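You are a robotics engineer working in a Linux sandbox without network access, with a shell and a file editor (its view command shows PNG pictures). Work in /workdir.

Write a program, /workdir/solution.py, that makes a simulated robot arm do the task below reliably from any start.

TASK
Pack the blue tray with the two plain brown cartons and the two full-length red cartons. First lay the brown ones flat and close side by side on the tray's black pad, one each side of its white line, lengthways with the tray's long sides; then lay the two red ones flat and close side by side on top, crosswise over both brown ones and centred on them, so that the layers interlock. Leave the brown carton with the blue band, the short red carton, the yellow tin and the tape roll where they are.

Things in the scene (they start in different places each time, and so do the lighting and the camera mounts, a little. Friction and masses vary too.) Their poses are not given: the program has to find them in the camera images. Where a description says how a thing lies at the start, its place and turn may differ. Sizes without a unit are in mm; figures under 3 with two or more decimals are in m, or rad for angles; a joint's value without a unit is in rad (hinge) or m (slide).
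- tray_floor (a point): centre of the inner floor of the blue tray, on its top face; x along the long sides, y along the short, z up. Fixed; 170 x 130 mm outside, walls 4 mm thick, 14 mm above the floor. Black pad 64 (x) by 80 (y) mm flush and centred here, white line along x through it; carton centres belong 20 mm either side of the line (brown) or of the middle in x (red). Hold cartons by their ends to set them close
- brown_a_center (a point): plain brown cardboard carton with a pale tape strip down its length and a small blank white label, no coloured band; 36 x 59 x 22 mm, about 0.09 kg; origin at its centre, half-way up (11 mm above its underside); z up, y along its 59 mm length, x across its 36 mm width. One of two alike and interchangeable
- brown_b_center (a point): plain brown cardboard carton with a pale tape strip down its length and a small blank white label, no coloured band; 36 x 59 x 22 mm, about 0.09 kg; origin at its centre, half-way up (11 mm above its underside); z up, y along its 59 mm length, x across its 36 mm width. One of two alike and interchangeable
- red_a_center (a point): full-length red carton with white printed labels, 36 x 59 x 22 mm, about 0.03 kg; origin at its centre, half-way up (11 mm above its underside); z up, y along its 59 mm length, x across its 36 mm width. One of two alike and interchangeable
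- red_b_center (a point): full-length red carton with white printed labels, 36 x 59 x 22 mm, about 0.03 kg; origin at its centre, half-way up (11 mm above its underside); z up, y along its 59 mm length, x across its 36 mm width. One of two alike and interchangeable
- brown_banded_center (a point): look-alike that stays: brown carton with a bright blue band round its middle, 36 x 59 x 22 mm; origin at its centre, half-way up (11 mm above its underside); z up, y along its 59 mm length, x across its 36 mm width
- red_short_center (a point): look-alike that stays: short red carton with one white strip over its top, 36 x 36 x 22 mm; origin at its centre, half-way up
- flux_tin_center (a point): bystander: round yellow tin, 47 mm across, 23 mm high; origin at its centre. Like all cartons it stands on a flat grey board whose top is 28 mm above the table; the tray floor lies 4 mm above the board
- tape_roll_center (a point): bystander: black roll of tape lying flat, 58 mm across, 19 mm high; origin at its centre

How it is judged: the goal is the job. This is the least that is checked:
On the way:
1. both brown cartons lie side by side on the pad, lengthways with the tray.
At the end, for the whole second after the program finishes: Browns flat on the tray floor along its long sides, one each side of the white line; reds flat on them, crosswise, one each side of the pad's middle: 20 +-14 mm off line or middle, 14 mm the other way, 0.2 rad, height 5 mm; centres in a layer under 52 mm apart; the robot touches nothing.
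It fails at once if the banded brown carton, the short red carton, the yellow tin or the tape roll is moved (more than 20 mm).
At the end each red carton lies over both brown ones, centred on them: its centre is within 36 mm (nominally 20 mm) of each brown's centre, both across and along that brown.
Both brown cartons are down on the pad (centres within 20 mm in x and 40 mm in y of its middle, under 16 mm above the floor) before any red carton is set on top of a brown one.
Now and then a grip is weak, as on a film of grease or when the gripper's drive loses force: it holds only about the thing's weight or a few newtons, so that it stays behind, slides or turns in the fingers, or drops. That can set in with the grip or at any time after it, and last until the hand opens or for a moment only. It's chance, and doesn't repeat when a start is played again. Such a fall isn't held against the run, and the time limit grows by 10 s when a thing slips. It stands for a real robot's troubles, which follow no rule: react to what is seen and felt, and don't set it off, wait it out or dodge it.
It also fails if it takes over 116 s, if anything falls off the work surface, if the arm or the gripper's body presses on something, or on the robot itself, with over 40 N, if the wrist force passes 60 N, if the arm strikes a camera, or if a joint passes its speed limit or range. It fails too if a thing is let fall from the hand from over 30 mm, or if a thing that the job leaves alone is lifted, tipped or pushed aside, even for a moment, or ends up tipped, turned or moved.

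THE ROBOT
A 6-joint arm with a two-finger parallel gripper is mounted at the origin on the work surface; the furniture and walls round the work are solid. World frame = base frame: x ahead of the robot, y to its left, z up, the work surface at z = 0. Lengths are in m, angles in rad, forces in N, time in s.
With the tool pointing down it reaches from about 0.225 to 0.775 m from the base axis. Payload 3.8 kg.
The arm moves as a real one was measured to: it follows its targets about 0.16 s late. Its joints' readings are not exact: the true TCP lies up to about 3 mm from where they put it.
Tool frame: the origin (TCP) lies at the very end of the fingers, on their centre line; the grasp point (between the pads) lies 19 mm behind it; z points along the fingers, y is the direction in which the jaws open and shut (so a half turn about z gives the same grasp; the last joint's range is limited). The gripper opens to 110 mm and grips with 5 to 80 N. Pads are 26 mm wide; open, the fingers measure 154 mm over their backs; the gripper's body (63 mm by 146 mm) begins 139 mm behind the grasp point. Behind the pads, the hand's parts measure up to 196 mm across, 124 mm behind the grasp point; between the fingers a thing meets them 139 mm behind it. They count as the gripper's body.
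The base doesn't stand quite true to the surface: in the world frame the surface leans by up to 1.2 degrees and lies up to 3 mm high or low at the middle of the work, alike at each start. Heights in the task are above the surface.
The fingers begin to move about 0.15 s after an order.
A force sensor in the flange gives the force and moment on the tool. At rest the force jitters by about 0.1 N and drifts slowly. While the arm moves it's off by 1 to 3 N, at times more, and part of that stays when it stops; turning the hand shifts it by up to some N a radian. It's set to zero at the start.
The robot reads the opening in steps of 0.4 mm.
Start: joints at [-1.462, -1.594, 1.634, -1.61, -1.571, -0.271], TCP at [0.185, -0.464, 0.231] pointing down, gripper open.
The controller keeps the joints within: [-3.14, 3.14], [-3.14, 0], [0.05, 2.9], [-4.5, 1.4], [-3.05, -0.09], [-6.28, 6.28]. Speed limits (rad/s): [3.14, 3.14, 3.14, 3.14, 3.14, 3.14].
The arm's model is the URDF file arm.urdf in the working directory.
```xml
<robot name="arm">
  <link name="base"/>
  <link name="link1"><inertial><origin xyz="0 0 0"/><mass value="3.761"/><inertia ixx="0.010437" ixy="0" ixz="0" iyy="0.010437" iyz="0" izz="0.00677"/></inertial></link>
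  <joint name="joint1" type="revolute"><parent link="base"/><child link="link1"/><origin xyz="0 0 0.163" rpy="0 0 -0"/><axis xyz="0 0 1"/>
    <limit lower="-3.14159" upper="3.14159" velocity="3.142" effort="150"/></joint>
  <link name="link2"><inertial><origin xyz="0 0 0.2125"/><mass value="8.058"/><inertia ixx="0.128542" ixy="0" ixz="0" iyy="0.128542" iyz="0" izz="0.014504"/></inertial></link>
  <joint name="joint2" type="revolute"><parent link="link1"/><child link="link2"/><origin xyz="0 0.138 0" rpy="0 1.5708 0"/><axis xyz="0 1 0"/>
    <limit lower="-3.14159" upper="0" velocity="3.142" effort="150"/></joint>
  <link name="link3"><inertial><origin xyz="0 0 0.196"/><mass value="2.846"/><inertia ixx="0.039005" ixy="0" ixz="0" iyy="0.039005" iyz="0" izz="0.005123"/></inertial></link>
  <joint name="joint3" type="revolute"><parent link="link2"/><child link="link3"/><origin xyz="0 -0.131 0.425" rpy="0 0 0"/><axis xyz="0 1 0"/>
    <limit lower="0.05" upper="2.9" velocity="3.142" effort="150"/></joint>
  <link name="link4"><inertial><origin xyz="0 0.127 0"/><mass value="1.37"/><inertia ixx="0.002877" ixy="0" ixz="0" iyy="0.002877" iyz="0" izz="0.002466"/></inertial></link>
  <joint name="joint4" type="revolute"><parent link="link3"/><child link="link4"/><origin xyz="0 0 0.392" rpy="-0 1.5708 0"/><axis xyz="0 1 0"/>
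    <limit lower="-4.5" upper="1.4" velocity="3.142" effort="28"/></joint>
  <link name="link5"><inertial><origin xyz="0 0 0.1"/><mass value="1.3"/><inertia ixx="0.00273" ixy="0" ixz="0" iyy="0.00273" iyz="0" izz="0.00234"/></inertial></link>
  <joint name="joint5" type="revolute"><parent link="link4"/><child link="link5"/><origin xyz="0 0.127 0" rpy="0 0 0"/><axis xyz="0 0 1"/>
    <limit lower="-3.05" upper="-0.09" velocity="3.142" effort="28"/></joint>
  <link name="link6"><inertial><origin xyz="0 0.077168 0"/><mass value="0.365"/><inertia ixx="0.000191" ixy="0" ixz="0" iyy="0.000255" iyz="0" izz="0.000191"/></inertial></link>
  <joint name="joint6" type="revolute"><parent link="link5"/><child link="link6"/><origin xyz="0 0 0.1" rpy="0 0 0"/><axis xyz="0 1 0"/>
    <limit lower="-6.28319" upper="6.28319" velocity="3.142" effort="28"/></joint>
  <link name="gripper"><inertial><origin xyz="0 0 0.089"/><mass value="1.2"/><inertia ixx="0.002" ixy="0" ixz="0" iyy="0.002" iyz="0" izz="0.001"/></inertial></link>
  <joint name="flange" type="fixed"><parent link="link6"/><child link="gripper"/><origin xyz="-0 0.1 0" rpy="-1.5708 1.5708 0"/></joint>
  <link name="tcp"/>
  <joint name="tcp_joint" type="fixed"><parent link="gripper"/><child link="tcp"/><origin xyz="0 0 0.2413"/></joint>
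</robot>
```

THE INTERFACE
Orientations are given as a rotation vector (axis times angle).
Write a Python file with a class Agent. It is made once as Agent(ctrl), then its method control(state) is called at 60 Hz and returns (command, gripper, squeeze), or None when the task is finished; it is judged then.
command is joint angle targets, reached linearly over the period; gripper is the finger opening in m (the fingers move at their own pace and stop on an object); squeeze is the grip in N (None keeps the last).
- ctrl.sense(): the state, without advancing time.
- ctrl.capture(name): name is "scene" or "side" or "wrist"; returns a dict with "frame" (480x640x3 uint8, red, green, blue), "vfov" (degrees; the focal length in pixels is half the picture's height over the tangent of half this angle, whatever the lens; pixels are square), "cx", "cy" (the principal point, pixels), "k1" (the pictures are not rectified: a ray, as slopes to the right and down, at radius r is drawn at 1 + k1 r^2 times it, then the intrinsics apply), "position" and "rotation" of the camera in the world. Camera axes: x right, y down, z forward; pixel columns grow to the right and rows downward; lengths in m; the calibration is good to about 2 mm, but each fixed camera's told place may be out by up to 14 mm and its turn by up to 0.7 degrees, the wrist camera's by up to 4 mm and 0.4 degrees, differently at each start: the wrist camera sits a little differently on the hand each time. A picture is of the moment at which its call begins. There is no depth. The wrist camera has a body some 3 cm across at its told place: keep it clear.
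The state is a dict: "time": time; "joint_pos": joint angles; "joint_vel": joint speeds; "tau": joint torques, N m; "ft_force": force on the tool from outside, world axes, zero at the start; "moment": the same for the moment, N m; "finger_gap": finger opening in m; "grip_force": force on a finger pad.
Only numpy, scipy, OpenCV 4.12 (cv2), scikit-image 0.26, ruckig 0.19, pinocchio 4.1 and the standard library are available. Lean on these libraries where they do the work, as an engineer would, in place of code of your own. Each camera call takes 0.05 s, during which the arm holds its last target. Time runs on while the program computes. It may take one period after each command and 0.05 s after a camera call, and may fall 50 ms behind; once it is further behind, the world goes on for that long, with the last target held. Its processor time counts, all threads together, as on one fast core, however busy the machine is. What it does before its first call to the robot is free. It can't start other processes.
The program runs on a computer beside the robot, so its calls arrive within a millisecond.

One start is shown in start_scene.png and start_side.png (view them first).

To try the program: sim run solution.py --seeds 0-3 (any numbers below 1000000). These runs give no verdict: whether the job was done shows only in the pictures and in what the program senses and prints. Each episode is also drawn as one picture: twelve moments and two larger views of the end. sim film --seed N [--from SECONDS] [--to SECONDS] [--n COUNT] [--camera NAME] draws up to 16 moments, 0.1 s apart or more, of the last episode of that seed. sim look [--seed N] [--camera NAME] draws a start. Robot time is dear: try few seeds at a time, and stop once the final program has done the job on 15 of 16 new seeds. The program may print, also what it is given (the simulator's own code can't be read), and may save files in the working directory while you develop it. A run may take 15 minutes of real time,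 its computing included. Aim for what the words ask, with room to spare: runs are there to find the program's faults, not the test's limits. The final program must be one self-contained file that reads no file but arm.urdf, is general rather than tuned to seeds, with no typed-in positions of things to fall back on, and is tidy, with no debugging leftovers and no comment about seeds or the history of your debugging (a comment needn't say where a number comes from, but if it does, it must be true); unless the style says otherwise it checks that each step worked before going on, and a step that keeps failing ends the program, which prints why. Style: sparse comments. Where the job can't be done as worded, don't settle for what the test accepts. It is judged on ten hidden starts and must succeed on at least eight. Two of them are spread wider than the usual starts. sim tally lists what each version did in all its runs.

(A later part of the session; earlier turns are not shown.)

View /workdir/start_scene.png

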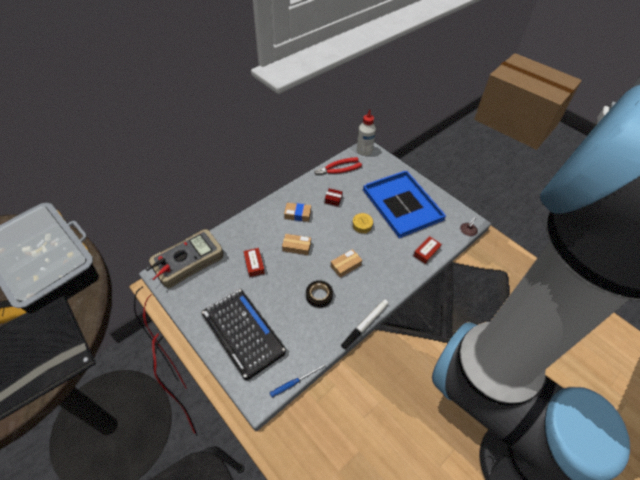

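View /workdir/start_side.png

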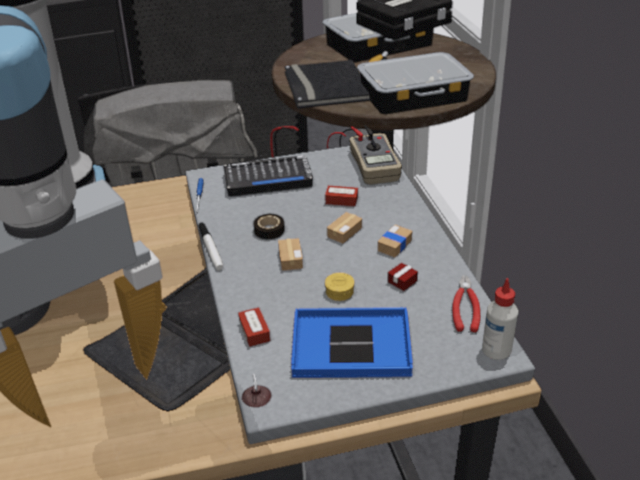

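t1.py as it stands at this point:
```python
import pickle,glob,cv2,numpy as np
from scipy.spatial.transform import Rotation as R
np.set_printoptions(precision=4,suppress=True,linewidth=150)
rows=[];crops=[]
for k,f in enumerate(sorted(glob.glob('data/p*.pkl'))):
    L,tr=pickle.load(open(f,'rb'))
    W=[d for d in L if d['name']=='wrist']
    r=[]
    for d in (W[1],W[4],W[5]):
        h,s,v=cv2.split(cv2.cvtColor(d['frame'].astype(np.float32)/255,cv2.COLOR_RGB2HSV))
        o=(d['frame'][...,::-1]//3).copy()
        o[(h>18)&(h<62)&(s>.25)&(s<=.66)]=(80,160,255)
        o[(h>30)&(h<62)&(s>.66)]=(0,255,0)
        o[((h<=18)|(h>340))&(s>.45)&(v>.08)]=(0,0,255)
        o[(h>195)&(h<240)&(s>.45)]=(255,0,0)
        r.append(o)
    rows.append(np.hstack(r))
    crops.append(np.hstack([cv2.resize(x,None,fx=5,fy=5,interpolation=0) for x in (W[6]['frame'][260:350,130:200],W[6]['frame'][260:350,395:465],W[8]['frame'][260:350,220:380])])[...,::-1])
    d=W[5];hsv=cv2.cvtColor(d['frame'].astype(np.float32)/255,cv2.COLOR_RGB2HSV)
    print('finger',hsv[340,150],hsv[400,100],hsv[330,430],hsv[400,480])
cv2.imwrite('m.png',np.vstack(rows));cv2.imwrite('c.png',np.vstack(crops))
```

```bash
cd /workdir; cat > solution.py <<'E'
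"""Pack two brown and two red cartons into the blue tray in interlocking layers.

The wrist camera surveys the board and is calibrated against the fingertips and the things
seen. A look-plan-act loop then moves one carton at a time until all four are seen in place.
Poses are 4x4 matrices in the board frame, whose z = 0 is the board's top.
"""
import itertools
import os
from dataclasses import dataclass
from functools import cached_property

import cv2
import numpy as np
import pinocchio as pin
from ruckig import InputParameter, Ruckig, Trajectory
from scipy.optimize import least_squares
from scipy.spatial import cKDTree
from scipy.spatial.transform import Rotation

cv2.setNumThreads(1)

DT = 1 / 60
BOARD_HEIGHT = 0.028
CARTON = np.array([0.036, 0.059, 0.022])
SHORT_CARTON = np.array([0.036, 0.036, 0.022])
PAD = np.array([0.064, 0.080, 0.0])
TRAY = np.array([0.170, 0.130, 0.018])
TRAY_FLOOR = 0.004
TRAY_WALL = 0.004
SLOT_OFFSET = 0.020
CLUTTER_HEIGHT = 0.024

FULL_OPEN = 0.110
FINGER_HALF_WIDTH = 0.013
FINGER_DEPTHS = [0.0, 0.020, 0.040, 0.090]
FINGER_THICKNESS = [0.004, 0.014, 0.022, 0.038]
SQUEEZE = 18.0
HAND_DOWN = np.diag([-1.0, 1.0, -1.0, 1.0])

SURVEY = [(0.43, -0.22), (0.43, -0.05), (0.43, 0.12), (0.57, 0.12), (0.57, -0.05), (0.57, -0.22)]
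SURVEY_HEIGHT = 0.25
LOOK_HEIGHT = 0.10
MAX_SETBACKS = 8

BOX_CORNERS = np.array(list(itertools.product((-0.5, 0.5), repeat=3)))
inv = np.linalg.inv


class Failure(Exception):
    """The job cannot go on."""


def transform(position=(0, 0, 0), rotvec=(0, 0, 0)):
    pose = np.eye(4)
    pose[:3, :3] = pin.exp3(np.asarray(rotvec, float))
    pose[:3, 3] = position
    return pose


def flat(x, y, z, yaw):
    return transform((x, y, z), (0, 0, yaw))


def apply(pose, points):
    return np.asarray(points) @ pose[:3, :3].T + pose[:3, 3]


def yaw_of(pose):
    return np.arctan2(-pose[0, 1], pose[1, 1])


def half_turn_wrap(angle):
    return (angle + np.pi / 2) % np.pi - np.pi / 2


def hand_down(x, y, z, yaw):
    return flat(x, y, z, yaw) @ HAND_DOWN


def raised(pose, height):
    return transform((0, 0, height)) @ pose


def at_height(pose, z):
    return raised(pose, z - pose[2, 3])


def box_points(pose, size, step=0.003):
    """Points on the faces of a box."""
    axes = [np.linspace(-s / 2, s / 2, int(s / step) + 2) for s in size]
    grid = np.stack(np.meshgrid(*axes), -1).reshape(-1, 3)
    return apply(pose, grid[np.isclose(np.abs(grid), size / 2).any(axis=1)])


@dataclass(eq=False)
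class Thing:
    colour: str
    size: np.ndarray
    pose: np.ndarray

    @property
    def centre(self):
        return self.pose[:3, 3]

    @property
    def corners(self):
        return apply(self.pose, BOX_CORNERS * self.size)

    @property
    def is_flat(self):
        return abs(self.pose[2, 2]) > np.cos(0.12)


# ---------------------------------------------------------------- pictures

def disc(diameter):
    return cv2.getStructuringElement(cv2.MORPH_ELLIPSE, (int(diameter) | 1,) * 2)


def outer_contours(mask):
    return cv2.findContours(mask, cv2.RETR_EXTERNAL, cv2.CHAIN_APPROX_NONE)[0]


def filled(contours, shape):
    return cv2.drawContours(np.zeros(shape, np.uint8), contours, -1, 1, cv2.FILLED)


class Rig:
    """Where the camera sits on the hand, and where the board lies in the base frame."""

    def __init__(self):
        self.told_mount = None
        self.set(np.zeros(9))

    def set(self, params):
        self.params = np.array(params)
        self.mount_error = transform(params[:3], params[3:6])
        middle = np.append(np.mean(SURVEY, axis=0), 0.0)
        self.board = (transform(middle + (0, 0, BOARD_HEIGHT + params[6]), (*params[7:9], 0))
                      @ transform(-middle))

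    @property
    def mount(self):
        return self.told_mount @ self.mount_error


class View:
    """One wrist picture, split by colour."""

    def __init__(self, rig, shot, hand, gap):
        self.rig, self.hand, self.gap = rig, hand, gap
        frame = shot["frame"]
        self.shape = frame.shape[:2]
        self.focal = self.shape[0] / 2 / np.tan(np.radians(shot["vfov"]) / 2)
        self.principal = np.array([shot["cx"], shot["cy"]])
        self.k1 = shot["k1"]
        if rig.told_mount is None:
            rig.told_mount = inv(hand) @ transform(shot["position"], shot["rotation"])
        self.masks = self._segment(frame)
        self._regions = {}

    @staticmethod
    def _segment(frame):
        sample = frame[::6, ::6].reshape(-1, 3).astype(np.float32)
        grey = sample[np.ptp(sample, axis=1) <= 0.2 * sample.max(axis=1)]
        board = np.median(grey[grey[:, 1] >= np.percentile(grey[:, 1], 70)], axis=0)
        hue, sat, val = cv2.split(cv2.cvtColor(frame / board, cv2.COLOR_RGB2HSV))
        coloured = sat * val > 0.09
        warm = coloured & (hue > 18) & (hue < 70)
        vivid = warm & (hue > 33) & (cv2.medianBlur(sat, 3) > 0.65)
        masks = {
            "brown": warm & ~vivid & (sat > 0.26),
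            "red": coloured & ((hue <= 18) | (hue > 340)) & (sat > 0.42),
            "blue": coloured & (hue > 195) & (hue < 245) & (sat > 0.35),
            "vivid": vivid,
            "board": (sat < 0.2) & (val > 0.38),
        }
        masks = {name: cv2.medianBlur(mask.astype(np.uint8), 3) for name, mask in masks.items()}
        masks["brown"] = cv2.morphologyEx(masks["brown"], cv2.MORPH_OPEN, disc(3))
        masks["banded"] = masks["brown"] | masks["blue"]
        return masks

    @property
    def camera(self):
        return inv(self.rig.board) @ self.hand @ self.rig.mount

    def pixels(self, in_camera):
        slopes = in_camera[:, :2] / in_camera[:, 2:]
        bent = slopes * (1 + self.k1 * (slopes ** 2).sum(axis=1, keepdims=True))
        return self.principal + self.focal * bent

    def project(self, points):
        return self.pixels(apply(inv(self.camera), points))

    def back_project(self, pixels, z):
        slopes = (np.atleast_2d(pixels) - self.principal) / self.focal
        slopes = slopes / (1 + self.k1 * (slopes ** 2).sum(axis=1, keepdims=True))
        camera = self.camera
        rays = np.column_stack([slopes, np.ones(len(slopes))]) @ camera[:3, :3].T
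        return camera[:3, 3] + rays * (z - camera[2, 3]) / rays[:, 2:]

    @cached_property
    def fingers(self):
        """Contours of the two fingers, left one first."""
        low = [c for c in outer_contours(self.masks["vivid"]) if c[:, 0, 1].max() > self.shape[0] - 5]
        return sorted(sorted(low, key=cv2.contourArea)[-2:], key=lambda c: c[:, 0, 0].mean())

    @cached_property
    def hidden(self):
        mask = filled(self.fingers, self.shape)
        mask[[0, -1], :] = mask[:, [0, -1]] = 1
        return cv2.dilate(mask, disc(7))

    def fingertip_corners(self):
        """Pixels of the near and far corner of the left fingertip, then of the right one."""
        corners = []
        for contour, inward in zip(self.fingers, (1, -1)):
            points = contour[:, 0].astype(float)
            near = points[np.argmax(points @ (inward, -1))]
            far = points[np.argmax(points @ (inward, 0.2))]
            corners += [near + (0.7 * inward, -0.7), far + (0.7 * inward, 0)]
        return np.array(corners)

    def region(self, colour):
        """Carton-sized patches of a colour with their tape and labels filled in: mask, contours."""
        if colour not in self._regions:
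            scale = self.focal / (self.camera[2, 3] - CARTON[2])
            raw = self.masks[colour].copy()
            count, labels, stats, _ = cv2.connectedComponentsWithStats(raw)
            for label in range(1, count):
                if stats[label, 2:4].max() > 0.19 * scale or stats[label, 4] < 12:
                    raw[labels == label] = 0
            contours = outer_contours(cv2.morphologyEx(raw, cv2.MORPH_CLOSE, disc(0.011 * scale)))
            self._regions[colour] = filled(contours, self.shape), contours
        return self._regions[colour]

    def edge_points(self, colour):
        """Outline pixels of a colour, except where something may be in front of it."""
        contours = self.region(colour)[1]
        if not contours:
            return np.zeros((0, 2))
        points = np.vstack(contours)[::2, 0]
        usable = (self.masks[colour] > 0) & (self.hidden == 0)
        if colour == "brown":
            usable &= cv2.dilate(self.masks["red"], disc(7)) == 0
        return points[usable[points[:, 1], points[:, 0]]].astype(float)

    def outline(self, pose, size):
        corners = self.project(apply(pose, BOX_CORNERS * size))
        return corners[cv2.convexHull(corners.astype(np.float32), returnPoints=False)[:, 0]]

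    def silhouette(self, thing):
        outline = np.round(self.outline(thing.pose, thing.size) * 16).astype(np.int32)
        return cv2.fillConvexPoly(np.zeros(self.shape, np.uint8), outline, 1, shift=4)

    def edge_error(self, points, pose, size):
        """How far outline pixels lie outside the picture of a box, in pixels."""
        outline = self.outline(pose, size)
        sides = np.roll(outline, -1, axis=0) - outline
        normals = sides[:, ::-1] * (1, -1) / (np.hypot(*sides.T)[:, None] + 1e-12)
        return (points @ normals.T - (outline * normals).sum(axis=1)).max(axis=1) + 0.5

    def shows(self, thing):
        outline = self.outline(thing.pose, thing.size)
        if outline.min() < 3 or (outline > np.array(self.shape[::-1]) - 4).any():
            return False
        return self.hidden[self.silhouette(thing) > 0].mean() < 0.02


# ---------------------------------------------------------------- fitting boxes to pictures

def rectangle_of(view, pixels, z):
    """Centre, short side, long side and yaw (long side along y) of an outline at height z."""
    ground = view.back_project(pixels, z)[:, :2]
    centre, sides, angle = cv2.minAreaRect((ground * 1000).astype(np.float32))
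    yaw = np.radians(angle) + (np.pi / 2 if sides[0] > sides[1] else 0)
    return np.array(centre) / 1000, min(sides) / 1000, max(sides) / 1000, yaw


def slid(pose, p):
    return flat(pose[0, 3] + p[0], pose[1, 3] + p[1], pose[2, 3], yaw_of(pose) + p[2])


def tumbled(pose, p):
    return pose @ transform(p[:3], p[3:])


def pinched(pose, p):
    return pose @ transform((p[0], 0, p[1]), (0, p[2], 0))


# How a pose may change, and how far it is expected to in each freedom.
SLIDE = slid, np.array([0.01, 0.01, 0.2])
TUMBLE = tumbled, np.array([0.03, 0.03, 0.03, 1.0, 1.0, 1.0])
PINCH = pinched, np.array([0.001, 0.002, 0.04])


def fit_box(pose, size, edges, freedom, softness=1.0):
    """The pose near the given one whose outline runs through edges, a list of (view, pixels)."""
    change, spread = freedom

    def residuals(p):
        moved = change(pose, p * spread)
        errors = np.concatenate([view.edge_error(points, moved, size) for view, points in edges])
        return np.concatenate([errors / (1 + (errors / softness) ** 2) ** 0.25, p])

    best = least_squares(residuals, np.zeros(len(spread)), ftol=1e-3, xtol=1e-3, max_nfev=20)
    return change(pose, best.x * spread)


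def own_edges(thing, views, others, gate):
    """Outline pixels within gate of the thing that no other thing explains."""
    edges = []
    for view in views:
        points = view.edge_points(thing.colour)
        error = np.abs(view.edge_error(points, thing.pose, thing.size))
        keep = error < gate
        for other in others:
            if other.colour == thing.colour or (other.colour, thing.colour) == ("banded", "brown"):
                keep &= view.edge_error(points, other.pose, other.size) > np.minimum(error, 4)
        edges.append((view, points[keep]))
    return edges


def match(thing, views, others):
    """Shares of the thing's outline and of its uncovered area that the pictures bear out."""
    errors = np.concatenate([view.edge_error(points, thing.pose, thing.size)
                             for view, points in own_edges(thing, views, others, 12)])
    area = seen = 0
    for view in views:
        shown = (view.silhouette(thing) > 0) & (view.hidden == 0)
        for other in others:
            if other.centre[2] > thing.centre[2] + 0.008:
                shown &= view.silhouette(other) == 0
        area += shown.sum()
        seen += view.region(thing.colour)[0][shown].sum()
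    outline_share = np.mean(np.abs(errors) < 1.8) if len(errors) >= 20 else 0.0
    return outline_share, seen / max(area, 1)


def refit(thing, views, others, freedom):
    fitted = Thing(thing.colour, thing.size, thing.pose)
    for gate in (18, 6):
        fitted.pose = fit_box(fitted.pose, thing.size, own_edges(fitted, views, others, gate), freedom)
    return fitted


def cartons_in(view, colour, size):
    """Free-standing cartons lying flat on the board: (thing, view, outline pixels)."""
    for contour in view.region(colour)[1]:
        points = contour[:, 0]
        if len(points) < 60 or view.hidden[points[:, 1], points[:, 0]].any():
            continue
        centre, width, length, yaw = rectangle_of(view, points, size[2] / 2)
        if not (-0.004 < width - size[0] < 0.022 and -0.004 < length - size[1] < 0.022):
            continue
        points = points[view.masks[colour][points[:, 1], points[:, 0]] > 0][::3].astype(float)
        thing = Thing(colour, size, fit_box(flat(*centre, size[2] / 2, yaw), size, [(view, points)], SLIDE))
        drawn, patch = view.silhouette(thing), filled([contour], view.shape)
        overlap = (drawn & patch).sum() / (drawn | patch).sum()
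        blue = view.masks["blue"][drawn > 0].mean()
        if overlap > 0.85 and (blue > 0.12) == (colour == "banded"):
            yield thing, view, points


def pads_in(view):
    """Pad-sized holes in the blue, with x along the pad's short side: (thing, view, pixels)."""
    contours, tree = cv2.findContours(view.masks["blue"], cv2.RETR_CCOMP, cv2.CHAIN_APPROX_NONE)
    for index, contour in enumerate(contours):
        if tree[0, index, 3] < 0 or len(contour) < 100:
            continue
        points = contour[::4, 0].astype(float)
        outward = points - points.mean(axis=0)
        points -= outward / np.hypot(*outward.T)[:, None]
        centre, width, length, yaw = rectangle_of(view, points, TRAY_FLOOR)
        if abs(width - PAD[0]) < 0.007 and abs(length - PAD[1]) < 0.007:
            yield Thing("pad", PAD, flat(*centre, TRAY_FLOOR, half_turn_wrap(yaw))), view, points


def merge_sightings(sightings):
    """Group sightings of the same thing: (thing, edges), the most often seen first."""
    groups = []
    for thing, view, points in sightings:
        for known, edges in groups:
            if np.linalg.norm(known.centre - thing.centre) < 0.02:
                edges.append((view, points))
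                break
        else:
            groups.append((thing, [(view, points)]))
    return sorted(groups, key=lambda group: -len(group[1]))


def calibrate(rig, views, groups):
    """Adjust the camera mount, the board's plane and the things' poses to all pictures at once."""
    tips = np.median([v.fingertip_corners() for v in views if len(v.fingers) == 2], axis=0)
    half_gap = np.median([view.gap for view in views]) / 2
    model = np.array([(x * FINGER_HALF_WIDTH, y * half_gap, 0) for y in (1, -1) for x in (-1, 1)])
    spread = np.concatenate([[0.003] * 3, [0.004] * 3, [0.003, 0.015, 0.015],
                             np.tile(SLIDE[1], len(groups))])
    start = np.concatenate([rig.params, np.zeros(3 * len(groups))]) / spread

    def residuals(scaled):
        p = scaled * spread
        rig.set(p[:9])
        parts = [scaled[:9], 2 * (views[0].pixels(apply(inv(rig.mount), model)) - tips).ravel()]
        for (thing, edges), change in zip(groups, p[9:].reshape(-1, 3)):
            pose = slid(thing.pose, change)
            for view, points in edges:
                errors = view.edge_error(points, pose, thing.size)
                parts.append(errors / (1 + errors ** 2) ** 0.25 * 4 / np.sqrt(len(points)))
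        return np.concatenate(parts)

    p = least_squares(residuals, start, ftol=1e-3, max_nfev=8).x * spread
    rig.set(p[:9])
    for (thing, _), change in zip(groups, p[9:].reshape(-1, 3)):
        thing.pose = slid(thing.pose, change)


def search(thing, views, others):
    """Find a carton lying any way up among the pixels of its colour that nothing else explains."""
    patches = []
    for view in views:
        mask = view.region(thing.colour)[0].copy()
        for other in others:
            if other.colour == thing.colour or (other.colour, thing.colour) == ("banded", "brown"):
                mask[cv2.dilate(view.silhouette(other), disc(7)) > 0] = 0
        for contour in outer_contours(cv2.morphologyEx(mask, cv2.MORPH_OPEN, disc(7))):
            centre, width, length, yaw = rectangle_of(view, contour[:, 0], CARTON[2])
            if width > 0.012 and 0.028 < length < 0.11:
                patches.append((centre, yaw, view, filled([contour], view.shape)))
    patches.sort(key=lambda patch: np.linalg.norm(patch[0] - thing.centre[:2]))

    best, best_score = None, 0.0
    for _ in range(3):
        if not patches or best_score > 0.8:
            break
        place = patches[0][0]
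        near = [patch for patch in patches if np.linalg.norm(patch[0] - place) < 0.045]
        patches = [patch for patch in patches if np.linalg.norm(patch[0] - place) >= 0.045]
        edges = []
        for _, _, view, mask in near:
            points = view.edge_points(thing.colour)
            inside = cv2.dilate(mask, disc(7))[points[:, 1].astype(int), points[:, 0].astype(int)]
            edges.append((view, points[inside > 0][::2]))
        seen_in = list({id(view): view for view, _ in edges}.values())
        centre = np.mean([patch[0] for patch in near], axis=0)
        turns = [(0, 0, 0), (0, 0.6, 0), (0, -0.6, 0), (0.5, 0, 0), (-0.5, 0, 0),
                 (0, np.pi / 2, 0), (np.pi / 2, 0, 0)]
        for extra_yaw, turn in itertools.product((0, np.pi / 2), turns):
            guess = flat(*centre, CARTON[2], near[0][1] + extra_yaw) @ transform(rotvec=turn)
            found = Thing(thing.colour, CARTON, fit_box(guess, CARTON, edges, TUMBLE, softness=2.0))
            if not -0.006 < found.corners[:, 2].min() < 0.06:
                continue
            error = np.concatenate([view.edge_error(p, found.pose, CARTON) for view, p in edges])
            score = match(found, seen_in, others)[1] * np.mean(1 / (1 + (error / 2) ** 2))
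            if score > best_score:
                best, best_score = refit(found, seen_in, others, TUMBLE), score
    return best if best_score > 0.6 else None


def map_clutter(views, known):
    """Points at the top of whatever stands on the board, apart from the known boxes."""
    low, high = np.min(SURVEY, axis=0) - (0.14, 0.2), np.max(SURVEY, axis=0) + (0.2, 0.2)
    xs, ys = np.meshgrid(*(np.arange(a, b, 0.002) for a, b in zip(low, high)))
    cells = np.column_stack([xs.ravel(), ys.ravel(), np.full(xs.size, CLUTTER_HEIGHT / 2)])
    free = np.zeros(xs.shape, np.uint8)
    for view in views:
        other = (view.masks["board"] == 0).astype(np.uint8)
        other = cv2.morphologyEx(other, cv2.MORPH_CLOSE, disc(7))
        clear = ((other | view.hidden) == 0).astype(np.uint8)
        pixels = view.project(cells).reshape(*xs.shape, 2).astype(np.float32)
        free |= cv2.remap(clear, pixels, None, cv2.INTER_NEAREST)
    taken = cv2.morphologyEx(1 - free, cv2.MORPH_CLOSE, disc(5))
    for pose, size in known:
        inside = (np.abs(apply(inv(pose), cells)[:, :2]) < size[:2] / 2 + 0.005).all(axis=1)
        taken[inside.reshape(xs.shape)] = 0
    taken = cv2.morphologyEx(taken, cv2.MORPH_OPEN, disc(3))
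    return cells[taken.ravel() > 0] + (0, 0, CLUTTER_HEIGHT / 2)


# ---------------------------------------------------------------- the arm

class Arm:
    """Straight-line moves of the hand. Motions are generators that yield once per period."""

    def __init__(self, rig):
        here = os.path.join(os.path.dirname(os.path.abspath(__file__)), "arm.urdf")
        self.model = pin.buildModelFromUrdf(here if os.path.exists(here) else "arm.urdf")
        self.data = self.model.createData()
        self.tcp = self.model.getFrameId("tcp")
        self.rig = rig
        self.state = None
        self.joints = None
        self.opening = FULL_OPEN

    def forward(self, joints):
        pin.framesForwardKinematics(self.model, self.data, joints)
        return self.data.oMf[self.tcp].homogeneous.copy()

    def inverse(self, pose, joints):
        goal = self.rig.board @ pose
        for _ in range(30):
            error = pin.log6(pin.SE3(inv(self.forward(joints)) @ goal)).vector
            if np.abs(error).max() < 1e-6:
                inside = ((joints > self.model.lowerPositionLimit + 0.1)
                          & (joints < self.model.upperPositionLimit - 0.1))
                return joints if inside.all() else None
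            jacobian = pin.computeFrameJacobian(self.model, self.data, joints, self.tcp)
            step = np.linalg.lstsq(jacobian, error, rcond=None)[0]
            joints = joints + step * min(1.0, 0.4 / np.abs(step).max())
        return None

    def reaches(self, pose):
        """Whether the pose can be had with the arm neither stretched out nor folded up."""
        joints = self.inverse(pose, self.joints)
        return joints is not None and 0.5 < joints[2] < 2.5 and -2.5 < joints[4] < -0.6

    @property
    def target(self):
        return inv(self.rig.board) @ self.forward(self.joints)

    @property
    def pose(self):
        return inv(self.rig.board) @ self.forward(self.state["joint_pos"])

    @staticmethod
    def _coordinates(pose):
        return np.append(pose[:3, 3], Rotation.from_matrix((pose @ HAND_DOWN)[:3, :3]).as_euler("ZYX"))

    def move(self, goal, speed=0.35, stop=None):
        """Move to goal. If stop() turns true on the way, halt and return False."""
        plan = InputParameter(6)
        plan.current_position = self._coordinates(self.target)
        plan.target_position = self._coordinates(goal)
        plan.max_velocity = [speed] * 3 + [1.6, 0.7, 0.7]
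        plan.max_acceleration = [1.2] * 3 + [5.0, 2.5, 2.5]
        plan.max_jerk = [10.0] * 3 + [40.0, 20.0, 20.0]
        plan.synchronization = type(plan.synchronization).Phase
        path = Trajectory(6)
        Ruckig(6).calculate(plan, path)
        time = 0.0
        while time < path.duration:
            if stop is not None and stop():
                return False
            point = path.at_time(min(time + DT, path.duration))[0]
            pose = transform(point[:3])
            pose[:3, :3] = Rotation.from_euler("ZYX", point[3:]).as_matrix()
            joints = self.inverse(pose @ HAND_DOWN, self.joints)
            if joints is None or np.abs(joints - self.joints).max() > 2.9 * DT:
                raise Failure("a move leaves the arm's range")
            self.joints = joints
            time += DT
            yield
        return True

    def settle(self, tolerance=0.0008, stop=None):
        for _ in range(45):
            if stop is not None and stop():
                return False
            if np.abs(self.state["joint_pos"] - self.joints).max() < tolerance:
                break
            yield
        return True

    def wait(self, seconds):
        for _ in range(round(seconds / DT)):
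            yield

    def feel_toward(self, goal, speed, limit):
        """Move to goal unless the hand is pushed up by limit first. Returns whether it was."""
        unloaded = self.state["ft_force"][2]

        def touching():
            return self.state["ft_force"][2] - unloaded > limit

        if (yield from self.move(goal, speed, touching)) and (yield from self.settle(stop=touching)):
            return False
        self.joints = self.state["joint_pos"].copy()
        yield from self.wait(0.2)
        return True

    def set_fingers(self, opening):
        self.opening = opening
        yield from self.wait(0.25)
        for _ in range(15):
            before = self.state["finger_gap"]
            yield from self.wait(0.07)
            if abs(self.state["finger_gap"] - before) < 0.0006:
                break


# ---------------------------------------------------------------- grasps

@dataclass
class Grasp:
    hand: np.ndarray
    grip: np.ndarray  # the carton's pose in the hand
    width: float
    opening: float
    packs: bool  # by the ends and square to the top, so fit to go straight into the tray
    score: float


def finger_clearance(hand, width, opening, obstacles):
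    """Least distance from the obstacle points to the room that the closing fingers sweep."""
    x, y, z = apply(inv(hand), obstacles).T
    back = opening / 2 + np.interp(-z, FINGER_DEPTHS, FINGER_THICKNESS)
    gaps = [np.abs(x) - FINGER_HALF_WIDTH, np.abs(y) - back, width / 2 - np.abs(y), z]
    return np.max(gaps, axis=0).min(initial=0.02)


def grasps_of(carton, obstacles, floor):
    """Ways to take the carton such that it can be laid down flat, best first."""
    obstacles = obstacles[np.linalg.norm(obstacles[:, :2] - carton.centre[:2], axis=1) < 0.11]
    found = []
    for across, flip, jaw_sign in itertools.product((1, 0), (1, -1), (1, -1)):
        jaw, top = jaw_sign * carton.pose[:3, across], flip * carton.pose[:3, 2]
        if abs(jaw[2]) > 0.72 or top[2] < -0.3:
            continue
        body = transform(carton.centre)
        body[:3, :3] = np.column_stack([np.cross(jaw, top), jaw, top])
        if abs(yaw_of(body)) > np.pi / 2 + 0.5:
            continue
        roll = np.arctan2(-body[2, 0], body[2, 2])
        lean = 0.0 if abs(roll) < 0.8 else -np.sign(roll) * np.pi / 4
        depths = (-0.002,) if lean else (0.006, 0.002, -0.002)
        shifts = (0.0,) if lean else (0.0, 0.006, -0.006)
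        for depth, shift, margin in itertools.product(depths, shifts, (0.006, 0.004, 0.0025)):
            hand = body @ transform((shift, 0, 0), (0, lean, 0)) @ HAND_DOWN @ transform((0, 0, depth))
            width = CARTON[across]
            opening = width + 2 * margin
            tips = [(x * FINGER_HALF_WIDTH, y * (opening / 2 + 0.004), 0) for x in (1, -1) for y in (1, -1)]
            if apply(hand, tips)[:, 2].min() < floor + 0.003:
                continue
            packs = across == 1 and not lean
            clearance = finger_clearance(hand, width, opening, obstacles)
            score = (3 * min(clearance, 0.003) + margin + 0.4 * depth - 0.5 * abs(shift)
                     + 0.012 * packs - 0.0005 * abs(yaw_of(body)))
            resting = body if across == 1 else body @ transform(rotvec=(0, 0, np.pi / 2))
            found.append(Grasp(hand, inv(hand) @ resting, width, opening, packs, score))
    return sorted(found, key=lambda grasp: -grasp.score)


# ---------------------------------------------------------------- the job

class Agent:
    def __init__(self, ctrl):
        self.rig = Rig()
        self.arm = Arm(self.rig)
        self.ctrl = ctrl
        self.pad = None
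        self.cartons, self.lookalikes = [], []
        self.fixed_obstacles = None
        self.spots = None
        self.script = self.run()

    def control(self, state):
        self.arm.state = state
        if self.arm.joints is None:
            self.arm.joints = np.array(state["joint_pos"])
        try:
            next(self.script)
        except StopIteration:
            return None
        except Failure as failure:
            print(f"Stopped: {failure}.")
            return None
        return self.arm.joints, self.arm.opening, SQUEEZE

    def report(self, text):
        print(f"{self.arm.state['time']:5.1f} s  {text}")

    def run(self):
        yield from self.survey()
        for _ in range(len(self.cartons) + MAX_SETBACKS):
            carton = self.next_carton()
            if carton is None:
                break
            yield from self.handle(carton)
        if self.next_carton() is not None:
            raise Failure("the cartons are still not packed after repeated tries")
        self.report("all four cartons are seen in place")

    # Seeing

    def snap(self):
        state = self.ctrl.sense()
        shot = self.ctrl.capture("wrist")
        return View(self.rig, shot, self.arm.forward(state["joint_pos"]), state["finger_gap"])

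    def view_from(self, hand):
        yield from self.arm.move(hand)
        yield from self.arm.settle(0.002)
        return self.snap()

    def viewpoint(self, point, yaw, height=LOOK_HEIGHT, aside=(0, 0)):
        """A hand pose that puts the camera nearly over point."""
        return flat(point[0], point[1], height, yaw) @ transform((aside[0] - 0.06, aside[1], 0)) @ HAND_DOWN

    def sweep(self):
        views = []
        for x, y in SURVEY:
            views.append((yield from self.view_from(hand_down(x, y, SURVEY_HEIGHT, 0))))
        return views

    def survey(self):
        views = yield from self.sweep()
        pads = merge_sightings(s for view in views for s in pads_in(view))
        if not pads:
            raise Failure("the tray's pad is not in sight")
        self.pad = pads[0][0]
        for turn in (0, np.pi / 2):
            yaw = half_turn_wrap(yaw_of(self.pad.pose) + turn)
            views.append((yield from self.view_from(self.viewpoint(self.pad.centre, yaw))))
            pads[0][1].extend((view, points) for _, view, points in pads_in(views[-1]))
        self.take_stock(views, pads[0])

    def take_stock(self, views, pad_group):
        def groups_of(colour, size, count):
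            return merge_sightings(s for view in views for s in cartons_in(view, colour, size))[:count]

        wanted = groups_of("brown", CARTON, 2) + groups_of("red", CARTON, 2)
        if len(wanted) < 4:
            raise Failure(f"only {len(wanted)} of the four cartons are in sight")
        spare = groups_of("banded", CARTON, 1) + groups_of("red", SHORT_CARTON, 1)
        calibrate(self.rig, views, [pad_group] + wanted + spare)
        self.cartons = [thing for thing, _ in wanted]
        self.lookalikes = [thing for thing, _ in spare]

        tray = at_height(self.pad.pose, TRAY[2] / 2)
        shell = box_points(tray, TRAY, 0.002)
        on_wall = (np.abs(apply(inv(tray), shell)[:, :2]) >= TRAY[:2] / 2 - TRAY_WALL).any(axis=1)
        boxes = [(tray, TRAY)] + [(t.pose, t.size) for t in self.cartons + self.lookalikes]
        self.fixed_obstacles = np.vstack([map_clutter(views, boxes), shell[on_wall]]
                                         + [box_points(t.pose, t.size) for t in self.lookalikes])
        starts = np.array([thing.centre[:2] for thing in self.cartons + self.lookalikes])
        axes = (np.arange(a, b + 0.005, 0.005) for a, b in zip(starts.min(axis=0), starts.max(axis=0)))
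        self.spots = np.stack(np.meshgrid(*axes), -1).reshape(-1, 2)

    def others(self, carton):
        return [thing for thing in self.cartons + self.lookalikes if thing is not carton]

    def confirm(self, carton, views):
        """Refine the carton's pose if the pictures show it about where it is thought to be."""
        others = self.others(carton)
        fitted = refit(carton, views, others, SLIDE if carton.is_flat else TUMBLE)
        outline, area = match(fitted, views, others)
        covered = any(self.rests_on(other, carton) for other in self.cartons)
        if outline < (0.6 if covered else 0.8) or area < (0.5 if covered else 0.9):
            return False
        carton.pose = fitted.pose
        return True

    def relocate(self, carton):
        """Look round the place where the carton should be, then over the whole board."""
        self.arm.opening = FULL_OPEN
        yield from self.rise()
        yaw = half_turn_wrap(yaw_of(self.arm.target))
        views = []
        for aside in ((0.02, -0.07), (0.02, 0.07), (-0.06, 0)):
            views.append((yield from self.view_from(self.viewpoint(carton.centre, yaw, 0.14, aside))))
        suspects = [carton]
        for other in self.cartons:
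            shown = [view for view in views if view.shows(other)]
            if other is not carton and shown and not self.confirm(other, shown):
                suspects.append(other)
        found = search(carton, views, self.others(carton))
        if found is None:
            return False
        carton.pose = self.levelled(found)
        for other in suspects[1:]:
            if not self.confirm(other, views):
                found = search(other, views, self.others(other))
                if found is not None:
                    other.pose = self.levelled(found)
        return True

    def find(self, carton):
        self.report(f"looking for a {carton.colour} carton")
        if (yield from self.relocate(carton)):
            return
        found = search(carton, (yield from self.sweep()), self.others(carton))
        if found is None:
            raise Failure(f"a {carton.colour} carton is lost from sight")
        carton.pose = found.pose
        yield from self.relocate(carton)

    def levelled(self, carton):
        """The carton's pose, squared to its support if it lies flat on a known one."""
        if not carton.is_flat:
            return carton.pose
        levels = self.floor_under(carton) + CARTON[2] * np.array([0.5, 1.5, 2.5])
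        level = levels[np.argmin(np.abs(levels - carton.centre[2]))]
        z = level if abs(level - carton.centre[2]) < 0.005 else carton.centre[2]
        return flat(*carton.centre[:2], z, yaw_of(carton.pose))

    def inspect_tray(self):
        self.arm.opening = FULL_OPEN
        view = yield from self.view_from(self.viewpoint(self.pad.centre, yaw_of(self.arm.target)))
        for carton in sorted(filter(self.in_tray, self.cartons), key=lambda c: -c.centre[2]):
            if not self.confirm(carton, [view]):
                yield from self.find(carton)

    # Planning

    def in_tray(self, carton):
        return (np.abs(apply(inv(self.pad.pose), carton.centre)[:2]) < TRAY[:2] / 2).all()

    def floor_under(self, carton):
        return TRAY_FLOOR if self.in_tray(carton) else 0.0

    @staticmethod
    def rests_on(upper, lower):
        offset = upper.centre - lower.centre
        return offset[2] > 0.008 and np.hypot(*offset[:2]) < 0.05

    def slots(self, colour):
        if colour == "brown":
            layer = self.pad.pose @ flat(0, 0, CARTON[2] / 2, np.pi / 2)
        else:
            middle = np.mean([c.centre for c in self.cartons if c.colour == "brown"], axis=0)
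            layer = flat(*middle[:2], TRAY_FLOOR + 1.5 * CARTON[2], yaw_of(self.pad.pose))
        return [layer @ transform((side * SLOT_OFFSET, 0, 0)) for side in (1, -1)]

    def is_seated(self, carton):
        for slot in self.slots(carton.colour):
            offset = inv(slot) @ carton.pose
            if (carton.is_flat and (np.abs(offset[:3, 3]) < (0.005, 0.007, 0.004)).all()
                    and abs(half_turn_wrap(yaw_of(offset))) < 0.1):
                return True
        return False

    @property
    def layer_due(self):
        return "red" if all(self.is_seated(c) for c in self.cartons if c.colour == "brown") else "brown"

    def next_carton(self):
        due = self.layer_due
        loose = [c for c in self.cartons if c.colour == due and not self.is_seated(c)]
        in_the_way = [c for c in self.cartons if c.colour == "red" and due == "brown" and self.in_tray(c)]
        strays = in_the_way + [c for c in loose if self.in_tray(c)]
        if strays:
            return max(strays, key=lambda c: c.centre[2])
        return max(loose, key=lambda c: self.best_grasp(c).score, default=None)

    def obstacles(self, carton):
        return np.vstack([self.fixed_obstacles]
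                         + [box_points(c.pose, c.size) for c in self.cartons if c is not carton])

    def best_grasp(self, carton):
        for grasp in grasps_of(carton, self.obstacles(carton), self.floor_under(carton)):
            if self.arm.reaches(grasp.hand):
                return grasp
        raise Failure(f"a {carton.colour} carton lies where the hand cannot take it")

    def free_slot(self, carton):
        """A slot for the carton, eased away from its twin if need be; None if both are blocked."""
        twin = next(c for c in self.cartons if c.colour == carton.colour and c is not carton)
        twin_points = box_points(twin.pose, twin.size)
        choices = []
        for slot, outward in zip(self.slots(carton.colour), (1, -1)):
            x, y, z = apply(inv(slot), twin_points).T
            beside = (np.abs(y) < CARTON[1] / 2 + 0.003) & (z > -0.008) & (outward * x < 0.03)
            shift = max(0.0, (outward * x[beside]).max(initial=-1) + CARTON[0] / 2 + 0.003)
            if shift < 0.0045:
                choices.append(slot @ transform((outward * shift, 0, 0)))
        return min(choices, key=lambda s: np.linalg.norm(s[:3, 3] - carton.centre), default=None)

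    def parking_spot(self, carton, grasp):
        """A roomy place on the board to lay the carton down for a fresh grip."""
        obstacles = self.obstacles(carton)
        room = cKDTree(obstacles[:, :2]).query(self.spots)[0]
        room[(np.abs(apply(inv(self.pad.pose), np.pad(self.spots, ((0, 0), (0, 1))))[:, :2])
              < TRAY[:2] / 2).all(axis=1)] = 0
        worth = np.minimum(room, 0.065) - 0.02 * np.linalg.norm(self.spots - carton.centre[:2], axis=1)
        spot = self.spots[np.argmax(worth)]
        best, best_score = None, -np.inf
        for yaw in np.arange(-np.pi, np.pi, np.pi / 12):
            pose = flat(*spot, CARTON[2] / 2, yaw)
            hand = pose @ inv(grasp.grip)
            score = (min(finger_clearance(hand, grasp.width, grasp.opening, obstacles),
                         finger_clearance(pose @ HAND_DOWN @ transform((0, 0, 0.006)), CARTON[1],
                                          CARTON[1] + 0.012, obstacles), 0.008)
                     - 0.001 * abs(yaw_of(hand)))
            if score > best_score and abs(yaw_of(hand)) < 2.1 and self.arm.reaches(hand):
                best, best_score = pose, score
        if best is None:
            raise Failure("there is no place to lay a carton down for a fresh grip")
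        return best

    def hand_for_slot(self, slot, grasp):
        """Of the two ways round, the slot's pose that keeps the camera on the same side each time."""
        yaw = half_turn_wrap(yaw_of(slot))
        return flat(*slot[:3, 3], yaw)

    def skyline(self, carton):
        """Height of the tallest thing that the hand may pass over."""
        return max([CLUTTER_HEIGHT] + [c.corners[:, 2].max() for c in self.cartons if c is not carton])

    # Acting

    def rise(self, height=LOOK_HEIGHT):
        if self.arm.target[2, 3] < height:
            yield from self.arm.move(at_height(self.arm.target, height))

    def handle(self, carton):
        """Take the carton to its slot, or to a free spot if it cannot go there yet."""
        yaw = yaw_of(self.best_grasp(carton).hand)
        view = yield from self.view_from(self.viewpoint(carton.centre, yaw))
        if not self.confirm(carton, [view]):
            yield from self.find(carton)
        grasp = self.best_grasp(carton)
        slot = self.free_slot(carton) if grasp.packs and carton.colour == self.layer_due else None
        goal = self.parking_spot(carton, grasp) if slot is None else self.hand_for_slot(slot, grasp)

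        if not (yield from self.pick(carton, grasp)) or not (yield from self.carry(carton, grasp, goal)):
            yield from self.find(carton)
            return
        yield from self.set_down(carton, grasp, goal)
        self.report(f"{carton.colour} carton " + ("laid aside" if slot is None else "set in the tray"))
        yield from self.rise(self.skyline(None) + 0.02)
        if slot is not None:
            yield from self.inspect_tray()

    def holding(self, grasp):
        return abs(self.arm.state["finger_gap"] - grasp.width) < 0.005

    def pick(self, carton, grasp):
        arm = self.arm
        arm.opening = grasp.opening
        start = grasp.hand @ transform((0, 0, -0.032))
        if grasp.hand[2, 2] > -0.98 or start[2, 3] < self.skyline(carton) + 0.005:
            yield from arm.move(at_height(start, LOOK_HEIGHT))
        yield from arm.move(start)
        yield from arm.settle(0.003)
        if (yield from arm.feel_toward(grasp.hand, 0.045, 6.0)):
            self.report("the fingers met something on the way down")
        else:
            yield from arm.set_fingers(0.0)
            if self.holding(grasp):
                return True
            self.report("the fingers did not close on the carton")
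            yield from arm.set_fingers(grasp.opening)
        yield from arm.move(start)
        return False

    def carry(self, carton, grasp, goal):
        """Bring the held carton over goal. If it is lost, note where and return False."""
        arm = self.arm
        lost_at = []

        def watch():
            if not lost_at and not self.holding(grasp):
                lost_at.append(arm.pose @ grasp.grip)
                arm.opening = arm.state["finger_gap"]
            return False

        hang = carton.centre[2] - carton.corners[:, 2].min()
        height = max(self.skyline(carton) + hang, carton.centre[2]) + 0.018
        for pose, speed in ((at_height(carton.pose, height), 0.15), (at_height(goal, height), 0.3)):
            hand = grasp.hand if speed < 0.2 else goal @ inv(grasp.grip)
            lift = height - (carton.centre[2] if speed < 0.2 else goal[2, 3])
            yield from arm.move(raised(hand, lift), speed, watch)
            yield from arm.settle(0.003, watch)
            if lost_at:
                self.report(f"the {carton.colour} carton slipped out of the hand")
                carton.pose = flat(*lost_at[0][:2, 3], CARTON[2] / 2, yaw_of(lost_at[0]))
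                return False
        return True

    def set_down(self, carton, grasp, goal):
        arm = self.arm
        hand = goal @ inv(grasp.grip)
        self.snap()
        if not (yield from arm.feel_toward(raised(hand, 0.005), 0.05, 6.0)):
            yield from arm.feel_toward(raised(hand, -0.003), 0.012, 2.5)
        carton.pose = goal
        yield from arm.set_fingers(grasp.opening)
        yield from arm.move(arm.target @ transform((0, 0, -0.028)), 0.12)
E
cat > off1.py <<'E'
import pickle,glob,cv2,numpy as np,time
from solution import *
np.set_printoptions(precision=4,suppress=True,linewidth=150)
for k,f in enumerate(sorted(glob.glob('data/p*.pkl'))):
    L,tr=pickle.load(open(f,'rb'))
    W=[d for d in L if d['name']=='wrist']
    rig=Rig();t=time.time()
    V=[View(rig,d,d['T'],d['gap']) for d in W[1:7]];print('seg',time.time()-t)
    print([v.fingertip_corners().ravel() for v in V[:3]])
    G=merge_sightings(s for v in V for s in pads_in(v))
    for c,sz in(('brown',CARTON),('red',CARTON),('banded',CARTON),('red',SHORT_CARTON)): G+=merge_sightings(s for v in V for s in cartons_in(v,c,sz))
    print('det',time.time()-t)
    calibrate(rig,V,G);print('cal',time.time()-t,rig.params*1000)
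    for th,e in G: print(th.colour,th.size[1],th.centre,round(yaw_of(th.pose),3),[(round(v.edge_error(p,th.pose,th.size).mean(),2),round(v.edge_error(p,th.pose,th.size).std(),2)) for v,p in e].__repr__().replace('np.float64',''))
    # finger profile
    v=View(rig,W[8],W[8]['T'],0);c=max(outer_contours(v.masks['vivid']),key=cv2.contourArea)[:,0]
    out=[]
    for row in (280,285,290,300,320,350):
        p=c[c[:,1]==row];p=p[[p[:,0].argmin(),p[:,0].argmax()]]
        r=np.c_[(p-v.principal)/v.focal,[1,1]]@rig.mount[:3,:3].T;o=rig.mount[:3,3];P=o+r*((-.013-o[0])/r[:,:1]);out.append((round(-P[0,2]*1e3),round((P[0,1]-P[1,1])*500,1)))
    print(out)
    pts=map_clutter(V,[(th.pose,th.size) for th,_ in G[1:]]+[(G[0][0].pose,TRAY)]);print('map',time.time()-t)
    im=np.full((500,760,3),255,np.uint8)
    px=lambda P:np.c_[(.33-P[:,1])*1e3,(.78-P[:,0])*1e3].astype(int)
    for p in px(pts): cv2.circle(im,tuple(p),1,(0,0,0),-1)
    for th,_ in G: cv2.polylines(im,[cv2.convexHull(px(th.corners))],True,(0,0,255))
    cv2.imwrite(f'map{k}.png',im)
cv2.imwrite('m.png',np.hstack([cv2.imread(f'map{k}.png') for k in range(3)]))
E
sed -i 's|frame / board,|frame.astype(np.float32) / board,|' solution.py; python3 off1.py
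```

View /workdir/m.png

```text
seg 0.07657647132873535
[array([177.7, 276.3, 181.7, 329. , 421.3, 274.3, 417.3, 328. ]), array([177.7, 276.3, 181.7, 329. , 420.3, 275.3, 417.3, 327. ]), array([177.7, 276.3, 181.7, 329. , 420.3, 275.3, 417.3, 328. ])]
det 0.23395085334777832
cal 0.3701040744781494 [-1.1089 -2.8676  2.3537 -0.5099  3.5378  2.8666 -0.9221 -9.4594 17.1065]
pad 0.08 [0.4974 0.2068 0.004 ] -0.129 [((-0.05), (0.53)), ((0.2), (0.47))]
brown 0.059 [ 0.4734 -0.0173  0.011 ] 1.761 [((-0.31), (0.41)), ((-0.12), (0.3)), ((-0.96), (2.66)), ((0.07), (0.37))]
brown 0.059 [ 0.4766 -0.1396  0.011 ] 2.836 [((-1.21), (3.08)), ((-0.4), (1.85)), ((-0.09), (0.48))]
red 0.059 [0.4607 0.0635 0.011 ] 1.603 [((-1.06), (0.68)), ((-1.26), (0.57))]
red 0.036 [ 0.5748 -0.0541  0.011 ] 2.302 [((-0.85), (0.5)), ((-0.35), (0.34)), ((-0.7), (0.34)), ((-0.82), (0.43)), ((-0.5), (0.49))]
[(6, np.float64(5.3)), (13, np.float64(9.0)), (19, np.float64(12.5)), (31, np.float64(18.2)), (50, np.float64(25.9)), (74, np.float64(33.0))]
map 0.4957423210144043
seg 0.05329179763793945
[array([175.7, 272.3, 178.7, 324. , 419.3, 270.3, 416.3, 324. ]), array([175.7, 272.3, 178.7, 325. , 419.3, 270.3, 416.3, 325. ]), array([175.7, 272.3, 178.7, 325. , 419.3, 270.3, 416.3, 325. ])]
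det 0.21947932243347168
cal 0.5302033424377441 [ 0.0713 -0.8034  3.5041 -0.2381  1.6629  1.1095 -2.4745 -2.3997 12.9887]
pad 0.08 [0.5428 0.1587 0.004 ] -0.256 [((-0.12), (0.37)), ((0.01), (0.43)), ((0.21), (0.52))]
brown 0.059 [0.5476 0.0354 0.011 ] 1.314 [((-1.4), (3.17)), ((-0.36), (0.48)), ((-0.27), (0.48)), ((-0.32), (0.49))]
brown 0.059 [ 0.6421 -0.0254  0.011 ] 3.068 [((-1.7), (4.09))]
red 0.059 [ 0.5669 -0.0518  0.011 ] 0.023 [((-1.42), (0.92)), ((-1.23), (0.72)), ((-1.33), (0.67)), ((-1.41), (0.69)), ((-1.88), (1.53))]
red 0.059 [ 0.4886 -0.1757  0.011 ] 2.34 [((-1.39), (1.62)), ((-1.03), (0.5)), ((-1.23), (1.23))]
banded 0.059 [0.4332 0.0272 0.011 ] 1.756 [((-1.32), (3.42)), ((-0.15), (0.59)), ((-0.05), (0.65))]
red 0.036 [ 0.6981 -0.1178  0.011 ] 0.262 [((-1.01), (0.49))]
[(12, np.float64(9.0)), (19, np.float64(12.1)), (25, np.float64(15.2)), (36, np.float64(20.5)), (55, np.float64(27.7)), (78, np.float64(37.6))]
map 0.6180920600891113
seg 0.030556440353393555
[array([171.7, 274.3, 175.7, 326. , 412.3, 272.3, 408.3, 324. ]), array([171.7, 274.3, 175.7, 326. , 411.3, 273.3, 408.3, 324. ]), array([171.7, 274.3, 175.7, 326. , 411.3, 273.3, 408.3, 324. ])]
det 0.18099212646484375
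cal 0.3609745502471924 [ 2.9457 -2.5498 -0.6511 -2.1325  1.4986  1.3823 -0.9803 -9.1708 16.0132]
pad 0.08 [0.5402 0.1806 0.004 ] 0.132 [((-0.2), (0.48)), ((0.08), (0.39))]
brown 0.059 [ 0.5443 -0.0736  0.011 ] 1.862 [((-1.51), (3.05)), ((0.06), (0.38)), ((-0.47), (0.43)), ((-0.52), (0.49)), ((-0.27), (0.43))]
brown 0.059 [ 0.4022 -0.1837  0.011 ] 2.584 [((-1.03), (2.68)), ((-0.82), (2.35))]
banded 0.059 [0.4425 0.0565 0.011 ] 1.347 [((-1.26), (3.21)), ((-0.09), (0.47)), ((-0.18), (0.57))]
red 0.036 [ 0.4632 -0.0331  0.011 ] 0.528 [((-0.89), (0.52)), ((-0.55), (0.48)), ((-0.7), (0.39)), ((-0.72), (0.47)), ((-0.43), (0.47))]
[(9, np.float64(7.1)), (16, np.float64(10.8)), (22, np.float64(14.2)), (33, np.float64(19.2)), (53, np.float64(27.3)), (77, np.float64(34.8))]
map 0.44206714630126953
```

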